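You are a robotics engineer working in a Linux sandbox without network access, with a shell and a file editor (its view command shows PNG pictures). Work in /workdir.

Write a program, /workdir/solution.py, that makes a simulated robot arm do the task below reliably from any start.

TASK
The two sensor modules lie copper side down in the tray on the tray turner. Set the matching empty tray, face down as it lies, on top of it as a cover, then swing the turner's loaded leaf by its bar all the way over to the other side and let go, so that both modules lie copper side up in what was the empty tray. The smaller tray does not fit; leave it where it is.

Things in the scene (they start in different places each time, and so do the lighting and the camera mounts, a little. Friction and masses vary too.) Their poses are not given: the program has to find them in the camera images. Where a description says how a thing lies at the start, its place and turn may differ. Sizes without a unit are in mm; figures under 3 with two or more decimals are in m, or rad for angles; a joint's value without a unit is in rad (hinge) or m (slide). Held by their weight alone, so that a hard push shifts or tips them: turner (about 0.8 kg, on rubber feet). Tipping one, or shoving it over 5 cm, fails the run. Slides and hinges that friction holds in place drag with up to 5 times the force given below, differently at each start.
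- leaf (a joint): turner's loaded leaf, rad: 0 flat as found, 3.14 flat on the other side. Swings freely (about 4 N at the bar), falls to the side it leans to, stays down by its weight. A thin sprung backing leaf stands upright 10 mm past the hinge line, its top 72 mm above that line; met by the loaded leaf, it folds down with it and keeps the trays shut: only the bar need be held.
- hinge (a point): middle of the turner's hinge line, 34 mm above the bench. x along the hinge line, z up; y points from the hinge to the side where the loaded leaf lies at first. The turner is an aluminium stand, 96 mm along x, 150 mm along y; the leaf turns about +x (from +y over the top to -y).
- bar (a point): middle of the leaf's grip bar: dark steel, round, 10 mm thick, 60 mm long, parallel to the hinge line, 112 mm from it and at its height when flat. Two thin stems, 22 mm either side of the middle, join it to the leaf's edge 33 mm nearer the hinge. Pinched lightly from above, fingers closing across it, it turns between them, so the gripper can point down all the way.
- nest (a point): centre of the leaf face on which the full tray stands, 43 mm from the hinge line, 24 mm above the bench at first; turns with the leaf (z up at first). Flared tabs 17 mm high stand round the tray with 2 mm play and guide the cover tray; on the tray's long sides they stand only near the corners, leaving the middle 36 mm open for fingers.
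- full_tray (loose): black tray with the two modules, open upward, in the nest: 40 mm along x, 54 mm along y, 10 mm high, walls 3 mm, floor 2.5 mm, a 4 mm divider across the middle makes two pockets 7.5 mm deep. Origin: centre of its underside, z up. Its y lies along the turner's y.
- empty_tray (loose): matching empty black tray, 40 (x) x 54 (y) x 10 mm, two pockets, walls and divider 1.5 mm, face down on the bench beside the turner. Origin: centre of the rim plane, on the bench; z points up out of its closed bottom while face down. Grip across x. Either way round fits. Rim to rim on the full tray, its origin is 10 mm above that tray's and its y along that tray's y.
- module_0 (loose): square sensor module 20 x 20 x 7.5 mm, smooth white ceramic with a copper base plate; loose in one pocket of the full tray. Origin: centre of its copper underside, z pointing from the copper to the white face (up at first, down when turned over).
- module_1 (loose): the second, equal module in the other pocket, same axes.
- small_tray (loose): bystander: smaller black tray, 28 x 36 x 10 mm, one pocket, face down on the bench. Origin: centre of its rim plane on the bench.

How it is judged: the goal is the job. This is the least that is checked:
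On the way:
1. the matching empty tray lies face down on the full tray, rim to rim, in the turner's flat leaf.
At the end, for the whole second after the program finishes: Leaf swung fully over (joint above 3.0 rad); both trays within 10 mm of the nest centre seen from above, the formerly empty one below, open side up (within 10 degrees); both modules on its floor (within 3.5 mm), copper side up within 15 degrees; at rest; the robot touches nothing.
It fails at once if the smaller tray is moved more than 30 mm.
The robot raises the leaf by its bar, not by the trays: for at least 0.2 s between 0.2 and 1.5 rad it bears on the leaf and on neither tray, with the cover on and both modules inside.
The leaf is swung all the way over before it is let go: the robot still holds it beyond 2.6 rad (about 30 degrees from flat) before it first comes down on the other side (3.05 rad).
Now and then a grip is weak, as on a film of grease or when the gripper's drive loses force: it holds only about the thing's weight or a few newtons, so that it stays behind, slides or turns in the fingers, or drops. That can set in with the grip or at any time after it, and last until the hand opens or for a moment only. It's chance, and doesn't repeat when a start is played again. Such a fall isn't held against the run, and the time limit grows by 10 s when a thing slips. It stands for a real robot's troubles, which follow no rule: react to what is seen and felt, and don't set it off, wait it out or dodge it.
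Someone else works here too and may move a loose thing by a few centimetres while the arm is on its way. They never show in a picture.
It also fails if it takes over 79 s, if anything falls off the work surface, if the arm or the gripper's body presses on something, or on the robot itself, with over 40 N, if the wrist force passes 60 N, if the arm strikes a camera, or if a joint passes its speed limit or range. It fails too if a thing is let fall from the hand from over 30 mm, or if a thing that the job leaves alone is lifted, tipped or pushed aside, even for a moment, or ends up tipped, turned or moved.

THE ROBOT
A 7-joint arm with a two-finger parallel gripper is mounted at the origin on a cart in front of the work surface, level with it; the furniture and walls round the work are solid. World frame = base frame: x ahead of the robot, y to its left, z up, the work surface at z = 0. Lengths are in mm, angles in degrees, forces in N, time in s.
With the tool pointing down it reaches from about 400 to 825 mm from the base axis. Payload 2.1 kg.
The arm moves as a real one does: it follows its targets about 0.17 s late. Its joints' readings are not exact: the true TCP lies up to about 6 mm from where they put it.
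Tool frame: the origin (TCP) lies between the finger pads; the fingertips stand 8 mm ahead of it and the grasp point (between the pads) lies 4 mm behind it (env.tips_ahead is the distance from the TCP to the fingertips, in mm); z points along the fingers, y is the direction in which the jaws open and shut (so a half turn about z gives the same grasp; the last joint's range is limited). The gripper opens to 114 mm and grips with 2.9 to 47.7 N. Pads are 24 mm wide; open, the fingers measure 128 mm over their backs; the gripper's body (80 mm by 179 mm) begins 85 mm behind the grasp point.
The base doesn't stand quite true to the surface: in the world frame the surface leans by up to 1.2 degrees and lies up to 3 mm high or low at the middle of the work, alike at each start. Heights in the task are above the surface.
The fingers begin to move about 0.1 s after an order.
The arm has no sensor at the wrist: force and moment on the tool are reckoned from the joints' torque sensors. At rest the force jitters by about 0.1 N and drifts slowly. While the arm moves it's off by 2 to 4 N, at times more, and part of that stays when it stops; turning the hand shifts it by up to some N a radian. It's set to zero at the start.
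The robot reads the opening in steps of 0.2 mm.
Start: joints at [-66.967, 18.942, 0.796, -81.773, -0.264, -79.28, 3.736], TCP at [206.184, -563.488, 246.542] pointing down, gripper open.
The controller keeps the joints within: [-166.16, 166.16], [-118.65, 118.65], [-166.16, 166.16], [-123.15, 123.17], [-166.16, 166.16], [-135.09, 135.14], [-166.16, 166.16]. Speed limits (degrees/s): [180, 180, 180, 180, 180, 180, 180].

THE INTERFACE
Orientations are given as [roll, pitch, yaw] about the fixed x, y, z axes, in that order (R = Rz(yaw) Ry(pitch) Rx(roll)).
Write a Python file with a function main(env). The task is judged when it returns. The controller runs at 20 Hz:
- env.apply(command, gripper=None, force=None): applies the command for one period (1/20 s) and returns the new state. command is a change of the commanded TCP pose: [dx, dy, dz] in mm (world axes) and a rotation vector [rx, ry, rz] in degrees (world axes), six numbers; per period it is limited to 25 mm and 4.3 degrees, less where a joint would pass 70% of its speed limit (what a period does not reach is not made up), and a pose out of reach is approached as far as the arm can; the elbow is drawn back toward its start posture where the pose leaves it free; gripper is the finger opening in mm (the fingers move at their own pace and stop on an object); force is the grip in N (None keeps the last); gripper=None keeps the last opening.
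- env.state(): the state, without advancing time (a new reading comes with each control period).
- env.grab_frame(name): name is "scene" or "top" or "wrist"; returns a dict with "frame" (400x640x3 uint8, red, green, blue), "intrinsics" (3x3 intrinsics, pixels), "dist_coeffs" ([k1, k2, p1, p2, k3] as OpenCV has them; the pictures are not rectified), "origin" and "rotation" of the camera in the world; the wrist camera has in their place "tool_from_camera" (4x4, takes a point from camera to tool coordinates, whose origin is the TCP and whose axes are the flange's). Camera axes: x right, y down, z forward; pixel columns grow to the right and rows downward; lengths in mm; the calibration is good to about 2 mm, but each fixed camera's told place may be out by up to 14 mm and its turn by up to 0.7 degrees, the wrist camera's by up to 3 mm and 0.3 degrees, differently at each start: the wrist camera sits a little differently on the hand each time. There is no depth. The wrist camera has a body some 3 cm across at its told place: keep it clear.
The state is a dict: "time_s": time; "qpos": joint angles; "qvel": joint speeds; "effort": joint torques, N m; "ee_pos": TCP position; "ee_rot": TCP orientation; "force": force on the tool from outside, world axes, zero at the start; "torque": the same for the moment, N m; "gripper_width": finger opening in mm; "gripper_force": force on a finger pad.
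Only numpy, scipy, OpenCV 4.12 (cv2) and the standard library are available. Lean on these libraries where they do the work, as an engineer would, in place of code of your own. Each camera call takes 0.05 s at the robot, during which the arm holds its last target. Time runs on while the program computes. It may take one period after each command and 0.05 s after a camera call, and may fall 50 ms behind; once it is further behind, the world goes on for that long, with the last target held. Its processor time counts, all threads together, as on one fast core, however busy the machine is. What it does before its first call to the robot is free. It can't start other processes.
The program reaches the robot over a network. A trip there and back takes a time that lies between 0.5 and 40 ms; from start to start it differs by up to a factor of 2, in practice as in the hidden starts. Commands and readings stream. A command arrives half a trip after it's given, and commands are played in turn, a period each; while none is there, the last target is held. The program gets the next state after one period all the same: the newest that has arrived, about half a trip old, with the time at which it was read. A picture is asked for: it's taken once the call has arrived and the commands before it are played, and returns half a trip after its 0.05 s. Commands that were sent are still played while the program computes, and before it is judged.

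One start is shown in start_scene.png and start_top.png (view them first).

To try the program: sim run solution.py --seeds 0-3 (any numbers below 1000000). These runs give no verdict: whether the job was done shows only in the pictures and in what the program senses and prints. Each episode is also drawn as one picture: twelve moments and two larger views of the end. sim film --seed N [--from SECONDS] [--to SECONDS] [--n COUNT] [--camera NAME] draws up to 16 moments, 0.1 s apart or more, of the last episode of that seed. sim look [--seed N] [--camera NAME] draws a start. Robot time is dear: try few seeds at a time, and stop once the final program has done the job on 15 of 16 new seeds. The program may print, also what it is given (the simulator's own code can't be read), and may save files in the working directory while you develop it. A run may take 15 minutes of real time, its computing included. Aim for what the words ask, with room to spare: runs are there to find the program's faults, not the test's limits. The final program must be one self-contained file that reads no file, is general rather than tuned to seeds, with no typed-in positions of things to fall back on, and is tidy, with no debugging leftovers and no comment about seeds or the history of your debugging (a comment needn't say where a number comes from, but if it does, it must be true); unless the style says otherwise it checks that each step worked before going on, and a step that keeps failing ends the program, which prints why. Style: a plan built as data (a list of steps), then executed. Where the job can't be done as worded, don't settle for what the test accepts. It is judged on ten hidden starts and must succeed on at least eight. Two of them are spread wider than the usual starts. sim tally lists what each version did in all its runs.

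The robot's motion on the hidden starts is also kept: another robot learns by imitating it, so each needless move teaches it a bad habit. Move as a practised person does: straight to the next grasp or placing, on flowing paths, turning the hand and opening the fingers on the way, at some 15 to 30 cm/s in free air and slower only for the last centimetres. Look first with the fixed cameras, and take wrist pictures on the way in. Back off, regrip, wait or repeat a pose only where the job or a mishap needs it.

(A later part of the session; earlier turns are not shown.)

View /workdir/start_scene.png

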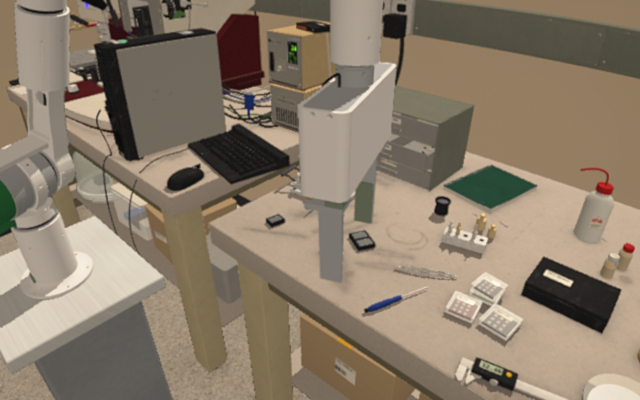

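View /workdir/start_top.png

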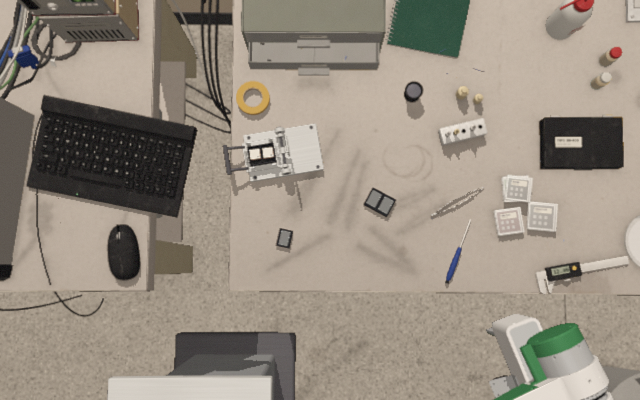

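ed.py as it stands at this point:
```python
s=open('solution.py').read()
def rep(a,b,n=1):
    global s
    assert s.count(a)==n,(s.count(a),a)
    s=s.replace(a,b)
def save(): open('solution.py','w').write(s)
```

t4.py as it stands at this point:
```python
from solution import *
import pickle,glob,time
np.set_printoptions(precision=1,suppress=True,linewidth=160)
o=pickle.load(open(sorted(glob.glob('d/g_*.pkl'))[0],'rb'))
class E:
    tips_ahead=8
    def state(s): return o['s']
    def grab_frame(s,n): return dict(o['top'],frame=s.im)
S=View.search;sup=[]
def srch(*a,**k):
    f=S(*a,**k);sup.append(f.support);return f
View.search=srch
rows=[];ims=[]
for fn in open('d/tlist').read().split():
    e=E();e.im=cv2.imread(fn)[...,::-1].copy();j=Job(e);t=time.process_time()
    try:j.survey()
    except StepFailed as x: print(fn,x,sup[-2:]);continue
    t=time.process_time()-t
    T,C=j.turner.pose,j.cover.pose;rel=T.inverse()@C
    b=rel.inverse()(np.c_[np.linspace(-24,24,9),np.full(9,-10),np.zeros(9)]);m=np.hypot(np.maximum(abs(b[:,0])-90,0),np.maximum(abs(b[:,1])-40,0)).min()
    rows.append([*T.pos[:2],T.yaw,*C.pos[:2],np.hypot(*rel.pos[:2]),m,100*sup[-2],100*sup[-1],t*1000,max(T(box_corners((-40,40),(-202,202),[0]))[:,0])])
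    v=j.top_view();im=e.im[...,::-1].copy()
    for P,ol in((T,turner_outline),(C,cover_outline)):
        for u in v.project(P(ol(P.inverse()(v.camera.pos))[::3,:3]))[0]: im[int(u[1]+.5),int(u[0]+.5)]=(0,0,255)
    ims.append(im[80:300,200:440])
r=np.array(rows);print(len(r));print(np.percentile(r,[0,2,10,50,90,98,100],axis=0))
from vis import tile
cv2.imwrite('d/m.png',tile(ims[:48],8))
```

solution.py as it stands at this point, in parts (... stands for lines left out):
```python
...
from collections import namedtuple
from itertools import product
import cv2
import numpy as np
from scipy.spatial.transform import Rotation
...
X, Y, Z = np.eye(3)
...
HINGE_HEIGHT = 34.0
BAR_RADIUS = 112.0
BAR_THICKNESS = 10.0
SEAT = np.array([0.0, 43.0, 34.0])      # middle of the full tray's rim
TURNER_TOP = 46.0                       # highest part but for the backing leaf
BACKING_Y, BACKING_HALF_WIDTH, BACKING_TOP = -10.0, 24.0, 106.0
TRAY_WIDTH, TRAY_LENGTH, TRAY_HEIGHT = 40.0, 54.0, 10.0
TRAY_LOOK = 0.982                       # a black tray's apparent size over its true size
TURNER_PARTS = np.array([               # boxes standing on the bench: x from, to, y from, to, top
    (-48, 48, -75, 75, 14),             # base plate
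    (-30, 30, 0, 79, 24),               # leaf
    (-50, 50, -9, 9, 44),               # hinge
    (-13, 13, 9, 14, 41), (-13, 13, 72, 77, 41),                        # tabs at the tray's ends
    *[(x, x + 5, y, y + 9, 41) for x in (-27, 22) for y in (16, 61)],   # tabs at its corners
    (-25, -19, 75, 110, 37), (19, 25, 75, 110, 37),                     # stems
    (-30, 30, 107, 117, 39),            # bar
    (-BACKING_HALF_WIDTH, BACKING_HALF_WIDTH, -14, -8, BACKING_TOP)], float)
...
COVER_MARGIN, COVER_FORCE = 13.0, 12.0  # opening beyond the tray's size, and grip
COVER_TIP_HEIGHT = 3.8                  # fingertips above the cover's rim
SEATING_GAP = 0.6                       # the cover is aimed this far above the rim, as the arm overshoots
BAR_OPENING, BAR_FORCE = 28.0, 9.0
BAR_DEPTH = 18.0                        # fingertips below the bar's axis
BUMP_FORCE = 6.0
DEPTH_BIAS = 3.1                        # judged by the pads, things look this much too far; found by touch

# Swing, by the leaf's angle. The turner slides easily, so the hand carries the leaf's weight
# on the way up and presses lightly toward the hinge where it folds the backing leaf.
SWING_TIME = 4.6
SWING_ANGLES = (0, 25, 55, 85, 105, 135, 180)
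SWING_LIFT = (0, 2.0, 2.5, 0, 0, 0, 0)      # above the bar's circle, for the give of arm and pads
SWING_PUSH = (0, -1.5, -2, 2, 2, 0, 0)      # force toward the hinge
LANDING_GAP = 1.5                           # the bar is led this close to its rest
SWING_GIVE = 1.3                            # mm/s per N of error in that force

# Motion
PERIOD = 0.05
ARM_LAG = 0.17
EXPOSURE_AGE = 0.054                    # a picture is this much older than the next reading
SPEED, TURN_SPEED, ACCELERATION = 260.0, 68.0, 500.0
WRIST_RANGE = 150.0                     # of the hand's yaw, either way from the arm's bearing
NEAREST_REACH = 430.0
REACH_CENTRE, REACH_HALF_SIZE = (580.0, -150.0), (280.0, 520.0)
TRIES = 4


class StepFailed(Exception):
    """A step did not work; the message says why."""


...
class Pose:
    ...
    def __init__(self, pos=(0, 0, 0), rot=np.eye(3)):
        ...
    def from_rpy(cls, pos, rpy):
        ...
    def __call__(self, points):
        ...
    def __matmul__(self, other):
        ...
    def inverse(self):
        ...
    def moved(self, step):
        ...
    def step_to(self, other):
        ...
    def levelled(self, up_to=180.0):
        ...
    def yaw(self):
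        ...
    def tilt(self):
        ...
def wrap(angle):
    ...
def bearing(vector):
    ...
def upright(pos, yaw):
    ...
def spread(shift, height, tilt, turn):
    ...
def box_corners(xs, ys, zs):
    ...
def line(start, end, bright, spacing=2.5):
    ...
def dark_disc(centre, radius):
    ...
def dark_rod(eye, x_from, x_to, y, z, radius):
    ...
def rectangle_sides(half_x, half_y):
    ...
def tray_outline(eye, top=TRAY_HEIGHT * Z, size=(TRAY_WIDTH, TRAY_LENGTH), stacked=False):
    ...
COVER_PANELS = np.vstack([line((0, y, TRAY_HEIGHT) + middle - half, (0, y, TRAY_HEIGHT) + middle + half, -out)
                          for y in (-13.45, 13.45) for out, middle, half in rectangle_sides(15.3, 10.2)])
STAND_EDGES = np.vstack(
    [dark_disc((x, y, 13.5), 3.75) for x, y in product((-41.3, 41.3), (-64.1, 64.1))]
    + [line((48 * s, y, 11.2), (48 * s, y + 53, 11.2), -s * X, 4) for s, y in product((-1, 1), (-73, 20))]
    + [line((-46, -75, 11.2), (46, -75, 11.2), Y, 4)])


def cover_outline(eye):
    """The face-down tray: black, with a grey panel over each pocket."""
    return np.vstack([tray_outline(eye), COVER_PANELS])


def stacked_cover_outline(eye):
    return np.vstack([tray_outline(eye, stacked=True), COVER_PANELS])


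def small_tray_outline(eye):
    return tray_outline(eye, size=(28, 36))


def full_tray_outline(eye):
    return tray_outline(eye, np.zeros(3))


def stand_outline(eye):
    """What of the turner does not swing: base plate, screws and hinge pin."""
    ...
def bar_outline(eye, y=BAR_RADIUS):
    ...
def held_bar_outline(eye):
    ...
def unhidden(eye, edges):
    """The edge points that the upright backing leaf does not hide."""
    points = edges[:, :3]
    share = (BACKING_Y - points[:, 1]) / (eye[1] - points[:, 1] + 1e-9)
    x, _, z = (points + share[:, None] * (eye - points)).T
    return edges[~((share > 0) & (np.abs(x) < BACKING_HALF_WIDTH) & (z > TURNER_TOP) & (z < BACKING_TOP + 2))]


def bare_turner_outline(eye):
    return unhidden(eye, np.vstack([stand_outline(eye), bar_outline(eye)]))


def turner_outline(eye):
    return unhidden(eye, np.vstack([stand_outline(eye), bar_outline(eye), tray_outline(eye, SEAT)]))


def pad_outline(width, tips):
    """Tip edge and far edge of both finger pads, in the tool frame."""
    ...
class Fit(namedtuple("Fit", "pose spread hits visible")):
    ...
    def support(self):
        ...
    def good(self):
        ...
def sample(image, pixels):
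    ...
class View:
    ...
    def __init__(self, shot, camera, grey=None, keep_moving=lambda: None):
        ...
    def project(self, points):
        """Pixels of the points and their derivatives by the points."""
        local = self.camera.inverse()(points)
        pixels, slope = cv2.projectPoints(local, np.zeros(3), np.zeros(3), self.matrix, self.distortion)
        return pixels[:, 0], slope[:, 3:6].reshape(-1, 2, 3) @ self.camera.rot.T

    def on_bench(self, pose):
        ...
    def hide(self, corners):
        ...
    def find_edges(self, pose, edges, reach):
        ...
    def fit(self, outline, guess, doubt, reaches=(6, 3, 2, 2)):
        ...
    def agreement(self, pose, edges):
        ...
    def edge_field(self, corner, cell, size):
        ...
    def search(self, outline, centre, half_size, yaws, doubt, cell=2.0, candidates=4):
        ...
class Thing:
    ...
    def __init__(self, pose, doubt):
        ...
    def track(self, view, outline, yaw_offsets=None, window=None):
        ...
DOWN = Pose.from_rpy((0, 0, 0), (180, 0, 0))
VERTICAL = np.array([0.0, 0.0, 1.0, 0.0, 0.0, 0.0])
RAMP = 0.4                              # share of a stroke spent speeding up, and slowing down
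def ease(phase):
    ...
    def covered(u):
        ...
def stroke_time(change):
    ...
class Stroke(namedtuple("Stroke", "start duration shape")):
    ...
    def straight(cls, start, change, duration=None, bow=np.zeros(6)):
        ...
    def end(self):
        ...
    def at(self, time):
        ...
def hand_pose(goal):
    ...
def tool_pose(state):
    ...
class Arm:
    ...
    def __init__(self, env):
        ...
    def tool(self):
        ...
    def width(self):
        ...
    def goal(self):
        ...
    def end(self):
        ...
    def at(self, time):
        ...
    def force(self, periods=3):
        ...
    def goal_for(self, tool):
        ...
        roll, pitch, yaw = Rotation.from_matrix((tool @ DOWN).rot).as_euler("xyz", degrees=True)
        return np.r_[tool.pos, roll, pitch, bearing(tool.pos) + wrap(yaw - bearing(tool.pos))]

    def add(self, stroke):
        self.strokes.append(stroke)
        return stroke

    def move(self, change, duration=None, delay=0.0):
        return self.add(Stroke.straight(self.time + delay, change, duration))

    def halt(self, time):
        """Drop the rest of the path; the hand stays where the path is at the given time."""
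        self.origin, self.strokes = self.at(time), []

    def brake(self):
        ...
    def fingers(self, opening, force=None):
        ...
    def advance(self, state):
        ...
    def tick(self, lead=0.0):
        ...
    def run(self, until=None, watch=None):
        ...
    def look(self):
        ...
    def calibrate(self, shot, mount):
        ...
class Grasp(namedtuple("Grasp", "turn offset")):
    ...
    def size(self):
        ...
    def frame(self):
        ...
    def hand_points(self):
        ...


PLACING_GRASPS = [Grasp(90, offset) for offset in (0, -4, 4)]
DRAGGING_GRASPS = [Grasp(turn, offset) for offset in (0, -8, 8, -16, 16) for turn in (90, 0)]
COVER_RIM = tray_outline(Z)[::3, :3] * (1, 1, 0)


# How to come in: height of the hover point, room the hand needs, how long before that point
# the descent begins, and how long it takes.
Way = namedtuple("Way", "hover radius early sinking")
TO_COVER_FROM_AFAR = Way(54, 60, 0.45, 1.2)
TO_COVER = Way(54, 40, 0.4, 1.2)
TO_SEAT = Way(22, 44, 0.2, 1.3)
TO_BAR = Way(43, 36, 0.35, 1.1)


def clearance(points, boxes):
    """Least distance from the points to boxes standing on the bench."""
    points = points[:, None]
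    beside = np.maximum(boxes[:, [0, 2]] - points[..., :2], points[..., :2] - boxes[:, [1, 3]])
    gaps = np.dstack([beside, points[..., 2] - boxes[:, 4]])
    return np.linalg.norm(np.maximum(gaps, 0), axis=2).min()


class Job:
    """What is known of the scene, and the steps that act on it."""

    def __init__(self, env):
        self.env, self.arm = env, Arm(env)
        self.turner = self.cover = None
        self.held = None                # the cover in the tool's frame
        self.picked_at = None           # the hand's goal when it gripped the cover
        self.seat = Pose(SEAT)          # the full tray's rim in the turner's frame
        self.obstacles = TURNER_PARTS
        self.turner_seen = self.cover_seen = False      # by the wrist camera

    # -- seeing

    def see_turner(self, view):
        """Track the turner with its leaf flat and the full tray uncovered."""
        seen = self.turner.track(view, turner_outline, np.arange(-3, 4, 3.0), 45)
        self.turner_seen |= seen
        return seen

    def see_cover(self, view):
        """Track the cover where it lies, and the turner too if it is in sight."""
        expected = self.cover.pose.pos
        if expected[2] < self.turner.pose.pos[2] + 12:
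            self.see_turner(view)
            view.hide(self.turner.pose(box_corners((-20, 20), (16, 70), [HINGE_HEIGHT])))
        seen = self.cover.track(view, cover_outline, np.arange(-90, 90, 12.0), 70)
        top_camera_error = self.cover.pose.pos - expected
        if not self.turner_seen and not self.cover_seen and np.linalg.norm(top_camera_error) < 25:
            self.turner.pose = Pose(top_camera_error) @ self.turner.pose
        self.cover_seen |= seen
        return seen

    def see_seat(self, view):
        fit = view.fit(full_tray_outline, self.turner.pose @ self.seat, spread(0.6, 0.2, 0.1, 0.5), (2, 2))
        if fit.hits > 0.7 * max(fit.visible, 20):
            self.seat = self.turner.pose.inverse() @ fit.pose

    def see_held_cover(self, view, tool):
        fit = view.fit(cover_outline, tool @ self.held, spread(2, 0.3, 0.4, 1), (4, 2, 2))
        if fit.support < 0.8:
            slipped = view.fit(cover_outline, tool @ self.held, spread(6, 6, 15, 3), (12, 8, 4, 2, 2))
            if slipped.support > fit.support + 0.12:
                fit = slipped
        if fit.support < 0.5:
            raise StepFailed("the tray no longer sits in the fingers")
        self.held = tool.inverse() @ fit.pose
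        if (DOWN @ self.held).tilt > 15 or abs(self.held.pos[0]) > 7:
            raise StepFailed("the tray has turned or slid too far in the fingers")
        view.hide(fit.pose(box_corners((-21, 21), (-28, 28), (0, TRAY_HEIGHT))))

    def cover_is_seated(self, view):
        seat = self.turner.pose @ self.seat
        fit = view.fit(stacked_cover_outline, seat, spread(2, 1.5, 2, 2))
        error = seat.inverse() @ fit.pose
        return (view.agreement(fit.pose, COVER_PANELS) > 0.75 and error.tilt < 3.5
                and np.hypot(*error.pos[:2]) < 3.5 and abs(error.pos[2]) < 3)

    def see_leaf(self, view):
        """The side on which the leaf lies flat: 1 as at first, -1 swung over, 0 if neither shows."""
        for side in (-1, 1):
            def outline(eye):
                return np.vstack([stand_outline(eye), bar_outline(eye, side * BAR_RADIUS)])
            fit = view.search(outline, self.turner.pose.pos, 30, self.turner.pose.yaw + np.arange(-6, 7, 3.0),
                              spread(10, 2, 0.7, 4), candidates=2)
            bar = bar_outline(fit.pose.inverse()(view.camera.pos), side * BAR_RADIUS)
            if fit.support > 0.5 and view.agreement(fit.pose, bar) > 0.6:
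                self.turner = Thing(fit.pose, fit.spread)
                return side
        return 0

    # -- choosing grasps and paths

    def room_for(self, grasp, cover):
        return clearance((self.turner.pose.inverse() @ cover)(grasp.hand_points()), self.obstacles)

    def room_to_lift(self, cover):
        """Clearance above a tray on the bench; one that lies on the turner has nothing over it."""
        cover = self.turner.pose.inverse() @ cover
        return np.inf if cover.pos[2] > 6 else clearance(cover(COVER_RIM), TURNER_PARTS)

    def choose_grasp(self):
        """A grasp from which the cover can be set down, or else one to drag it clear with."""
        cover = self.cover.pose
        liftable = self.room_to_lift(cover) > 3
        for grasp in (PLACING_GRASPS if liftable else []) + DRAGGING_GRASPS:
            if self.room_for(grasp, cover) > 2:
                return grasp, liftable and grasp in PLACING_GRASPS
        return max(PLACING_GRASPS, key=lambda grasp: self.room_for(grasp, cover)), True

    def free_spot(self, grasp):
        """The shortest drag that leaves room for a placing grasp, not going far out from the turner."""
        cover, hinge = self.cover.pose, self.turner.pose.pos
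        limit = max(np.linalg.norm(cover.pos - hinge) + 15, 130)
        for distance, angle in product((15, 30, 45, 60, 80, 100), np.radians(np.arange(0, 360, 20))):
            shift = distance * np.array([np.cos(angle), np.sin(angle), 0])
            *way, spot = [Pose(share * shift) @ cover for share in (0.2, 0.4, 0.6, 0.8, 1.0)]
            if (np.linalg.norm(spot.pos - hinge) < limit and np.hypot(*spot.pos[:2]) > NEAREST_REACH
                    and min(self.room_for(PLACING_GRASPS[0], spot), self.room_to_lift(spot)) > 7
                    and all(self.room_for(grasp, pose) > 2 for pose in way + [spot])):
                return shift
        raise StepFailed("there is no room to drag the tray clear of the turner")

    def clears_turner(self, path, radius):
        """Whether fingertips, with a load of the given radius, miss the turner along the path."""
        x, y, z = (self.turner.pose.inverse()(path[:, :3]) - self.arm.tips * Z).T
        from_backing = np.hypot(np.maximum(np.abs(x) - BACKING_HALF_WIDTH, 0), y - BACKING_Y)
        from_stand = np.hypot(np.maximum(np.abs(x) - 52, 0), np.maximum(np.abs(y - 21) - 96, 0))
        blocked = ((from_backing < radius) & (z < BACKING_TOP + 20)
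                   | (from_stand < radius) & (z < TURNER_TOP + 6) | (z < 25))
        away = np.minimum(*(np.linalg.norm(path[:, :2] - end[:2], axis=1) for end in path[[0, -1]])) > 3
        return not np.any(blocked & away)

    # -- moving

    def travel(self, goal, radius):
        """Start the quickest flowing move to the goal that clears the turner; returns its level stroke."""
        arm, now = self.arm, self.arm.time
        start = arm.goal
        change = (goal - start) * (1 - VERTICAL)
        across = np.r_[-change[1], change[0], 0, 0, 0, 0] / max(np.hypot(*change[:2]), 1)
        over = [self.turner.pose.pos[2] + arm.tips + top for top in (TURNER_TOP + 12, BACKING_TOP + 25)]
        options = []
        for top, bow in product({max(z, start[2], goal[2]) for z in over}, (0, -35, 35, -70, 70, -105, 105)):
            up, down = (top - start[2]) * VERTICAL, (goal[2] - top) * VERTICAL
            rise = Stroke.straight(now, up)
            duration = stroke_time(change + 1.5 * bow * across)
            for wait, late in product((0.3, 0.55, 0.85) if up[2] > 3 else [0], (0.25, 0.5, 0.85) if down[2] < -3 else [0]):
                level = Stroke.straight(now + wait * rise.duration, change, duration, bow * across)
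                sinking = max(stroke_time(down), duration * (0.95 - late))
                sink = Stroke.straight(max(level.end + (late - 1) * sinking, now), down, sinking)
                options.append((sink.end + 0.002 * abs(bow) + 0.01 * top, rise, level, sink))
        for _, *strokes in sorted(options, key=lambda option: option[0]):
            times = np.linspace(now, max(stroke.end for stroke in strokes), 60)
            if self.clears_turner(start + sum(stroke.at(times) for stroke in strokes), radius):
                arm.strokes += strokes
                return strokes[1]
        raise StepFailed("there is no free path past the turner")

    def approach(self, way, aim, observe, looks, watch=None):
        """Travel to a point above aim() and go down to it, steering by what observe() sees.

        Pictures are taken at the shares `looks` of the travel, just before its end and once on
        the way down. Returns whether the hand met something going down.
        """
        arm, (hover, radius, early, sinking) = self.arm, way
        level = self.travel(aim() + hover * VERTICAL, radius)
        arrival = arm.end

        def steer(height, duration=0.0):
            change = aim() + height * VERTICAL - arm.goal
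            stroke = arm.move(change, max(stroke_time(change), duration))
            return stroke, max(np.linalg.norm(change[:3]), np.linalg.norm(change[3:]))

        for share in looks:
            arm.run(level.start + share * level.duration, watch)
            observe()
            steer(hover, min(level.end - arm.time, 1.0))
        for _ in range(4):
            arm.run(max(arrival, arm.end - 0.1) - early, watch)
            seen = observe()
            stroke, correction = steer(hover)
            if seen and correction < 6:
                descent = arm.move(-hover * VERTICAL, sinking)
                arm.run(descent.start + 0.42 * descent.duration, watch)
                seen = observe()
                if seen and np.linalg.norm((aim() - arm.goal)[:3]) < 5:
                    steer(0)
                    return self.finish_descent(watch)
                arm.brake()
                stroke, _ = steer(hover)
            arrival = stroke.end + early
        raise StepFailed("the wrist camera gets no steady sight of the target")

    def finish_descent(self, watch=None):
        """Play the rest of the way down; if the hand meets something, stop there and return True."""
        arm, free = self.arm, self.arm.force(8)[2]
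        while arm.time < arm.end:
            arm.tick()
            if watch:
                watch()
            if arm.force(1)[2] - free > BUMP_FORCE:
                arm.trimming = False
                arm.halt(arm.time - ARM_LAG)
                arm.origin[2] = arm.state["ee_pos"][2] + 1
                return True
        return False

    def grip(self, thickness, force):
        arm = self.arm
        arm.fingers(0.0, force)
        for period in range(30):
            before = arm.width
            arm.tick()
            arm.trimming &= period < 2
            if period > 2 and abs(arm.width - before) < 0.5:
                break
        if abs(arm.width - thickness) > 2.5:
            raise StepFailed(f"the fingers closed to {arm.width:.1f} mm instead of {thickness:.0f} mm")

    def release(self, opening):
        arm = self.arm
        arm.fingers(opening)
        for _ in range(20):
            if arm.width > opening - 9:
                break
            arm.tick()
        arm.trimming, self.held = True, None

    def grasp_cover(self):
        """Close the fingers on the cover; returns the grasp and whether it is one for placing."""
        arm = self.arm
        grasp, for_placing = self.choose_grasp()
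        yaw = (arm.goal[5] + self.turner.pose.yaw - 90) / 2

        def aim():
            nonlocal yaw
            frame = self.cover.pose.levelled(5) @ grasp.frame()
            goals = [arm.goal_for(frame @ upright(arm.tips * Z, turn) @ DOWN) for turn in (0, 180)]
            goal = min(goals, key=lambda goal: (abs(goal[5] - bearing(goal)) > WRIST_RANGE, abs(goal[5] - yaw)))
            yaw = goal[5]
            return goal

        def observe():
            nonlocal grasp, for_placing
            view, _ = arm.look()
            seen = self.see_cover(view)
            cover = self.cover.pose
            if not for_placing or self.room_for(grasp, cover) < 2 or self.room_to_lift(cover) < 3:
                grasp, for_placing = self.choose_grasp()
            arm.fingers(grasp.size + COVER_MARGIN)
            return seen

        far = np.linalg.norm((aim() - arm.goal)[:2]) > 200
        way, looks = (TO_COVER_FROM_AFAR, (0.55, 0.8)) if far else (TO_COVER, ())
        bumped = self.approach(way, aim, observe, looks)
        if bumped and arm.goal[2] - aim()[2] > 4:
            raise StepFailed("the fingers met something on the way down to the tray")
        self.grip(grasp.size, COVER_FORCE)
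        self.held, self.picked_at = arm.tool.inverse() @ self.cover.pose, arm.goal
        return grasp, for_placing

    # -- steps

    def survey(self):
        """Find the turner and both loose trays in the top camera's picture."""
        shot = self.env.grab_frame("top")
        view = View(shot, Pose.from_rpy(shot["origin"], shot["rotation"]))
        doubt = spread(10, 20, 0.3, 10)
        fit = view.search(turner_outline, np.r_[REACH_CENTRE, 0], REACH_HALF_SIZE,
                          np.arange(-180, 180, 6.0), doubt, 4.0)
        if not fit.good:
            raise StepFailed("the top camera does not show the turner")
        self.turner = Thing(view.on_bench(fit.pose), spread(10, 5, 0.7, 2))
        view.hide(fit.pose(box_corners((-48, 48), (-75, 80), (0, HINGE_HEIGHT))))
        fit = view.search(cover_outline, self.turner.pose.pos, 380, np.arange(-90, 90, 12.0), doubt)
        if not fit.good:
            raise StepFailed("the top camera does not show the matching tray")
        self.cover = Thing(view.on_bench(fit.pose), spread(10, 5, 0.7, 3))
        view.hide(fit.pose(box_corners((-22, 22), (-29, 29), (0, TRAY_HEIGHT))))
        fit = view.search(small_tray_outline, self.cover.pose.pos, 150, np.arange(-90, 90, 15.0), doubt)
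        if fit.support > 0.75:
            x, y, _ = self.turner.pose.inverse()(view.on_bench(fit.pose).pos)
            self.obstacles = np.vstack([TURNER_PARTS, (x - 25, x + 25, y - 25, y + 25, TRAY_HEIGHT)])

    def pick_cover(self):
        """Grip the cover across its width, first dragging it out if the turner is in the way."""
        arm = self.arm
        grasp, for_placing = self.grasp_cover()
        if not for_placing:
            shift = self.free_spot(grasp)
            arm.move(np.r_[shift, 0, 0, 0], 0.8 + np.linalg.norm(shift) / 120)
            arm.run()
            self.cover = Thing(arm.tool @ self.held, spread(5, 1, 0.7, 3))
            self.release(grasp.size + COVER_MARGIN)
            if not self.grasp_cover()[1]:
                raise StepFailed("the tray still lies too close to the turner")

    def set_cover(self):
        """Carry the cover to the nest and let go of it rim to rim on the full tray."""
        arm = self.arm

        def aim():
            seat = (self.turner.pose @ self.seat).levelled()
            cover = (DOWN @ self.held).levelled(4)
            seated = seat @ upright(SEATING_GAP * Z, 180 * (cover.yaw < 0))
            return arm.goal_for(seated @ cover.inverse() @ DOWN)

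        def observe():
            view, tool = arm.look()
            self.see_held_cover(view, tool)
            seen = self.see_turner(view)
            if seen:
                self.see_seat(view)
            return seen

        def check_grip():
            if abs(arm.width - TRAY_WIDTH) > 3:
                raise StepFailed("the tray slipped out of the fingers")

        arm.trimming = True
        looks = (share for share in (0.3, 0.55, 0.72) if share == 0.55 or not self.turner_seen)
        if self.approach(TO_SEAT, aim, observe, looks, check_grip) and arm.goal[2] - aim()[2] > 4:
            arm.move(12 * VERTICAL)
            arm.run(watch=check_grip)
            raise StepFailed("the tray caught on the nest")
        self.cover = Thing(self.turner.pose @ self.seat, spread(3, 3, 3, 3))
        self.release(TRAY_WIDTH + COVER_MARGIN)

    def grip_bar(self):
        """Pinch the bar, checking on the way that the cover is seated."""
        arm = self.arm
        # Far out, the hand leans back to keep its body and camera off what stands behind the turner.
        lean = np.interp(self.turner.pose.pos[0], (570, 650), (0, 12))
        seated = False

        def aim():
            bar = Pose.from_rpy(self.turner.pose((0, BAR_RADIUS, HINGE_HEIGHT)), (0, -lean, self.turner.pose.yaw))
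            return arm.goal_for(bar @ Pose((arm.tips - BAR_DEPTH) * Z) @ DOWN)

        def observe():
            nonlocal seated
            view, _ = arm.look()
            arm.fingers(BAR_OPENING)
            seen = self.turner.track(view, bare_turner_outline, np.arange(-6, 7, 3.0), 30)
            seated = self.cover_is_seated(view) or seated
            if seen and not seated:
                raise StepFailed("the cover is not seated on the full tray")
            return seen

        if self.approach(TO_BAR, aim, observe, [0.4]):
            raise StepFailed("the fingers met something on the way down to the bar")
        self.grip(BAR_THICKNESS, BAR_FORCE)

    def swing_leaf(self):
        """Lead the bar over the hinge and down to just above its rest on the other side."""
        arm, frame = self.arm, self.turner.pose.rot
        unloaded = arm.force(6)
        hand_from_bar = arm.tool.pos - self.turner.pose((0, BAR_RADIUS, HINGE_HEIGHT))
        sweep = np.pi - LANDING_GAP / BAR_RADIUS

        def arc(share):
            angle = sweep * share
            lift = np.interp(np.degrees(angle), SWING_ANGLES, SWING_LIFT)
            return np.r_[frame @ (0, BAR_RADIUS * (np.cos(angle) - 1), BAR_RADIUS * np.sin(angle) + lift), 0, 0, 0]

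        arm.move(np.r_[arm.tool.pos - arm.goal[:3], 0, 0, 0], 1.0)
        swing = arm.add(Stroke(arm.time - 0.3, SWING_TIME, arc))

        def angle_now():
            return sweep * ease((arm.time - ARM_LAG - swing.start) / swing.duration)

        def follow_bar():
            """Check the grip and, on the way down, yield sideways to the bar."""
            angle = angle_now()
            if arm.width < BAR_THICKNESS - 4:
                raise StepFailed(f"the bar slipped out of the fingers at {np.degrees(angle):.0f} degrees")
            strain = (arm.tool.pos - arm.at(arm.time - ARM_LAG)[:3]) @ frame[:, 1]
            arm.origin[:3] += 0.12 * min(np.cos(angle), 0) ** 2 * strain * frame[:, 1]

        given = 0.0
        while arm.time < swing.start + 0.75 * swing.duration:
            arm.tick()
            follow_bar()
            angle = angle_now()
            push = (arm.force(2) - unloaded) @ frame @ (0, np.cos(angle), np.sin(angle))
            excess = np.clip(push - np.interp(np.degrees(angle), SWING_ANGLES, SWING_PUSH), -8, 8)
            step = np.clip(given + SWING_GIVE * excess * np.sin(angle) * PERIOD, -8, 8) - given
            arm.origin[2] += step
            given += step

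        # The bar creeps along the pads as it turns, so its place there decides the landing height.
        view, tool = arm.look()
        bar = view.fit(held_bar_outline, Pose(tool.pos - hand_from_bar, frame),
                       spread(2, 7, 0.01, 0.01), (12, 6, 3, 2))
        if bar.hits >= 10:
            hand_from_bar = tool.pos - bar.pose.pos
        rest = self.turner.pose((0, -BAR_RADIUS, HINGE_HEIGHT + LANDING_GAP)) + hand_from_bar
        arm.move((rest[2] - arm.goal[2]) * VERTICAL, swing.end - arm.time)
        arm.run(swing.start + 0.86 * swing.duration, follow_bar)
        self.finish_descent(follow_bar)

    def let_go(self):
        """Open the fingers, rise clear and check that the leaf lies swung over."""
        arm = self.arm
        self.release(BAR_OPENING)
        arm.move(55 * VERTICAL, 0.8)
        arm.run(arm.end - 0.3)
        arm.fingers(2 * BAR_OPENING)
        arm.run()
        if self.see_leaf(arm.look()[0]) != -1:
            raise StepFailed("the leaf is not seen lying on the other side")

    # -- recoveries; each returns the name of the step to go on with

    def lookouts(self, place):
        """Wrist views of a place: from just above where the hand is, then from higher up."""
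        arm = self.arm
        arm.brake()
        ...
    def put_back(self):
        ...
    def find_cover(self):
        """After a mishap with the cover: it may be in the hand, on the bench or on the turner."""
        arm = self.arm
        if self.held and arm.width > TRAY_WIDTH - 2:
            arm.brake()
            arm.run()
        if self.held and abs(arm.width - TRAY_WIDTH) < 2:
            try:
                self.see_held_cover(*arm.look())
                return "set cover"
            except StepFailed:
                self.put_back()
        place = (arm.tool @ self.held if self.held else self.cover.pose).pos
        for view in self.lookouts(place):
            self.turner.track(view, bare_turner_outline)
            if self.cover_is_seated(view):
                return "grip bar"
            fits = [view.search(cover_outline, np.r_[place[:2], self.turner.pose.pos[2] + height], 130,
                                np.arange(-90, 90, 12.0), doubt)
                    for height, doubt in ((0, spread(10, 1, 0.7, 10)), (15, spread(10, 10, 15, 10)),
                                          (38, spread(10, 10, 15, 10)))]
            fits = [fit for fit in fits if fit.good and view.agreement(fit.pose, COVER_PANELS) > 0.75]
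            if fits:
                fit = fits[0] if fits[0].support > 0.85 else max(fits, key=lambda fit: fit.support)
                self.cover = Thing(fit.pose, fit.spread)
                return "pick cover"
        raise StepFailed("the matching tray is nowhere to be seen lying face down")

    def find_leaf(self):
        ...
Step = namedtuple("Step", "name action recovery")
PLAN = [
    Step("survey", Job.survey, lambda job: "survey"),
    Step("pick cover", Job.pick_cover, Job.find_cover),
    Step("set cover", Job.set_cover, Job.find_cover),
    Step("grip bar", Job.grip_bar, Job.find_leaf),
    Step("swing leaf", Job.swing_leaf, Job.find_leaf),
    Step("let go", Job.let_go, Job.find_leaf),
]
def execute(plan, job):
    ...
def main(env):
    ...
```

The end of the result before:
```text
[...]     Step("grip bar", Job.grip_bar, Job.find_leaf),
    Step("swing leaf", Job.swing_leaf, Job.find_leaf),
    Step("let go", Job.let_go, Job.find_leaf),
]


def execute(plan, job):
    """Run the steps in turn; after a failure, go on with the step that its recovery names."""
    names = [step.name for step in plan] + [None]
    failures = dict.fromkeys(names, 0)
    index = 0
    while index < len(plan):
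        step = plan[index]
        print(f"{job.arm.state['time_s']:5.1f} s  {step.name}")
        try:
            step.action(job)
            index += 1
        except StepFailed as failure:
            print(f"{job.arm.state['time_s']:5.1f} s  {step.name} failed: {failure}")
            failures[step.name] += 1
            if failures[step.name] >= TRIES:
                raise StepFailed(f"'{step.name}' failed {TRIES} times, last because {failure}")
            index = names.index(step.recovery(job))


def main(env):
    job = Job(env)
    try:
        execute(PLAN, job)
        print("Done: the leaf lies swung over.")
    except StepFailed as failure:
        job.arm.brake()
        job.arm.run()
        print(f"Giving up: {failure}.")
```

```bash
cd /workdir; python3 - <<'E'
from ed import rep,save
rep('''        local = self.camera.inverse()(points)
''','''        local = self.camera.inverse()(points)
        # The distortion model would fold points far outside the view back into it.
        local[:, 2] = np.maximum(local[:, 2], 0.45 * np.hypot(local[:, 0], local[:, 1]))
''')
rep('''LANDING_GAP = 1.5                           # the bar is led this close to its rest
SWING_GIVE = 1.3                            # mm/s per N of error in that force
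''','''SWING_GIVE = 1.3                            # mm/s per N of error in that force
LANDING_GAP = 1.5                           # the bar is led this close to its rest
''')
rep("(280.0, 520.0)\n","(280.0, 520.0)     # the area searched at first\n")
rep('''duration=None, delay=0.0):
        return self.add(Stroke.straight(self.time + delay,''','''duration=None):
        return self.add(Stroke.straight(self.time,''')
rep('''            for wait, late in product((0.3, 0.55, 0.85) if up[2] > 3 else [0], (0.25, 0.5, 0.85) if down[2] < -3 else [0]):
''','''            waits = (0.3, 0.55, 0.85) if up[2] > 3 else [0]         # share of the rise before moving off
            lates = (0.25, 0.5, 0.85) if down[2] < -3 else [0]      # share of the sinking after arriving
            for wait, late in product(waits, lates):
''')
rep("if period > 2 and abs(arm.width - before) < 0.5:","if abs(arm.width - before) < 0.5 and period > (2 if arm.state[\"gripper_force\"] > 1 else 8):")
rep("        seated = False\n","        seated = []\n")
rep('''            nonlocal seated
''','')
rep('''            seated = self.cover_is_seated(view) or seated
            if seen and not seated:
''','''            seated.append(self.cover_is_seated(view))
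            if len(seated) > 1 and not any(seated):
''')
rep("COVER_PANELS) > 0.75","COVER_PANELS) > 0.68",2)
rep('''(1, 1, 0)


# How to come''','''(1, 1, 0)

# How to come''')
rep("# -- recoveries; each returns the name of the step to go on with","# -- recoveries; the find_ ones return the name of the step to go on with, or None if all is done")
save()
E
cat > t9.py <<'E'
from solution import *
import pickle,glob
A={'cover':[],'bare full tray':[]}
for fn in glob.glob('d/r_*.pkl'):
  if '150498' in fn or '147640' in fn: continue
  r=pickle.load(open(fn,'rb'));t0=min([q['pic'] for q in r['fits'] if q['name']=='full_tray_outline']+[99])
  for q in r['fits']:
    if q['pic']==0: continue
    v=View(r['pics'][q['pic']][1],Pose(*q['cam']));P=Pose(q['pos'],q['rot'])
    if q['name'].endswith('cover_outline') and q['sup']>.6: A['cover'].append(v.agreement(P,COVER_PANELS))
    if q['name']=='turner_outline' and q['sup']>.8 and q['pic']<4:
        g=v.fit(stacked_cover_outline,P@Pose(SEAT),spread(2,1.5,2,2));A['bare full tray'].append(v.agreement(g.pose,COVER_PANELS))
for k,a in A.items(): print(k,len(a),np.percentile(a,[0,2,10,50,90,100]).round(2))
E
python3 t9.py; python3 t4.py; awk 'length>120' solution.py; grep -n 'print(' solution.py; sim run solution.py --seeds 300-307
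```

```text
cover 187 [0.78 0.9  1.   1.   1.   1.  ]
bare full tray 18 [0.   0.04 0.18 0.45 0.73 0.89]
1102:        print(f"{job.arm.state['time_s']:5.1f} s  {step.name}")
1107:            print(f"{job.arm.state['time_s']:5.1f} s  {step.name} failed: {failure}")
1118:        print("Done: the leaf lies swung over.")
1122:        print(f"Giving up: {failure}.")
seed 300: ran (19.05 s, 0.44 s of it while the program computed)
  peaks (forces smoothed over 0.04 s; joint_speed as a share of its limit): {'wrist_N': 8.68, 'joint_speed': 0.41}; upsets: ['empty_tray was moved 15 mm at 2.5 s']
  printed:
      0.0 s  survey
      0.0 s  pick cover
      5.0 s  set cover
      8.1 s  grip bar
     11.8 s  swing leaf
     16.2 s  let go
    Done: the leaf lies swung over.
seed 301: ran (18.77 s, 0.5 s of it while the program computed)
  peaks (forces smoothed over 0.04 s; joint_speed as a share of its limit): {'wrist_N': 7.27, 'joint_speed': 0.47}; upsets: ['empty_tray was moved 23 mm at 1.9 s']
  printed:
      0.0 s  survey
      0.0 s  pick cover
      4.2 s  set cover
      8.0 s  grip bar
     11.6 s  swing leaf
     16.0 s  let go
    Done: the leaf lies swung over.
seed 302: ran (18.22 s, 0.49 s of it while the program computed)
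  peaks (forces smoothed over 0.04 s; joint_speed as a share of its limit): {'wrist_N': 6.98, 'joint_speed': 0.38}; upsets: ['empty_tray was moved 35 mm at 2.0 s']
  printed:
      0.0 s  survey
      0.0 s  pick cover
      4.6 s  set cover
      7.4 s  grip bar
     11.1 s  swing leaf
     15.4 s  let go
    Done: the leaf lies swung over.
seed 303: ran (19.32 s, 0.49 s of it while the program computed)
  peaks (forces smoothed over 0.04 s; joint_speed as a share of its limit): {'wrist_N': 7.6, 'joint_speed': 0.4}
  printed:
      0.0 s  survey
      0.0 s  pick cover
      5.6 s  set cover
      8.5 s  grip bar
     12.2 s  swing leaf
     16.5 s  let go
    Done: the leaf lies swung over.
seed 304: ran (19.08 s, 0.49 s of it while the program computed)
  peaks (forces smoothed over 0.04 s; joint_speed as a share of its limit): {'wrist_N': 6.92, 'joint_speed': 0.45}
  printed:
      0.0 s  survey
      0.0 s  pick cover
      4.8 s  set cover
      8.2 s  grip bar
     11.9 s  swing leaf
     16.3 s  let go
    Done: the leaf lies swung over.
seed 305: ran (18.82 s, 0.45 s of it while the program computed)
  peaks (forces smoothed over 0.04 s; joint_speed as a share of its limit): {'wrist_N': 8.67, 'joint_speed': 0.55}; upsets: ['empty_tray was moved 32 mm at 1.8 s']
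  printed:
      0.0 s  survey
      0.0 s  pick cover
      4.5 s  set cover
      8.0 s  grip bar
     11.7 s  swing leaf
     16.0 s  let go
    Done: the leaf lies swung over.
seed 306: ran (18.24 s, 0.53 s of it while the program computed)
  peaks (forces smoothed over 0.04 s; joint_speed as a share of its limit): {'wrist_N': 6.72, 'joint_speed': 0.57}; upsets: ['empty_tray was moved 31 mm at 1.3 s']
  printed:
      0.0 s  survey
      0.0 s  pick cover
      3.9 s  set cover
      7.4 s  grip bar
     11.1 s  swing leaf
     15.4 s  let go
    Done: the leaf lies swung over.
seed 307: ran (19.14 s, 0.53 s of it while the program computed)
  peaks (forces smoothed over 0.04 s; joint_speed as a share of its limit): {'wrist_N': 11.14, 'joint_speed': 0.46}
  printed:
      0.0 s  survey
      0.0 s  pick cover
      4.4 s  set cover
      8.3 s  grip bar
     12.0 s  swing leaf
     16.3 s  let go
    Done: the leaf lies swung over.
seed 300 drawn, picture: /workdir/pics/film_34_300.png
seed 301 drawn, picture: /workdir/pics/film_34_301.png
seed 302 drawn, picture: /workdir/pics/film_34_302.png
seed 303 drawn, picture: /workdir/pics/film_34_303.png
seed 304 drawn, picture: /workdir/pics/film_34_304.png
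seed 305 drawn, picture: /workdir/pics/film_34_305.png
seed 306 drawn, picture: /workdir/pics/film_34_306.png
seed 307 drawn, picture: /workdir/pics/film_34_307.png
8 run
Traceback (most recent call last):
  File "/workdir/t4.py", line 22, in <module>
    v=j.top_view();im=e.im[...,::-1].copy()
      ^^^^^^^^^^
AttributeError: 'Job' object has no attribute 'top_view'
```

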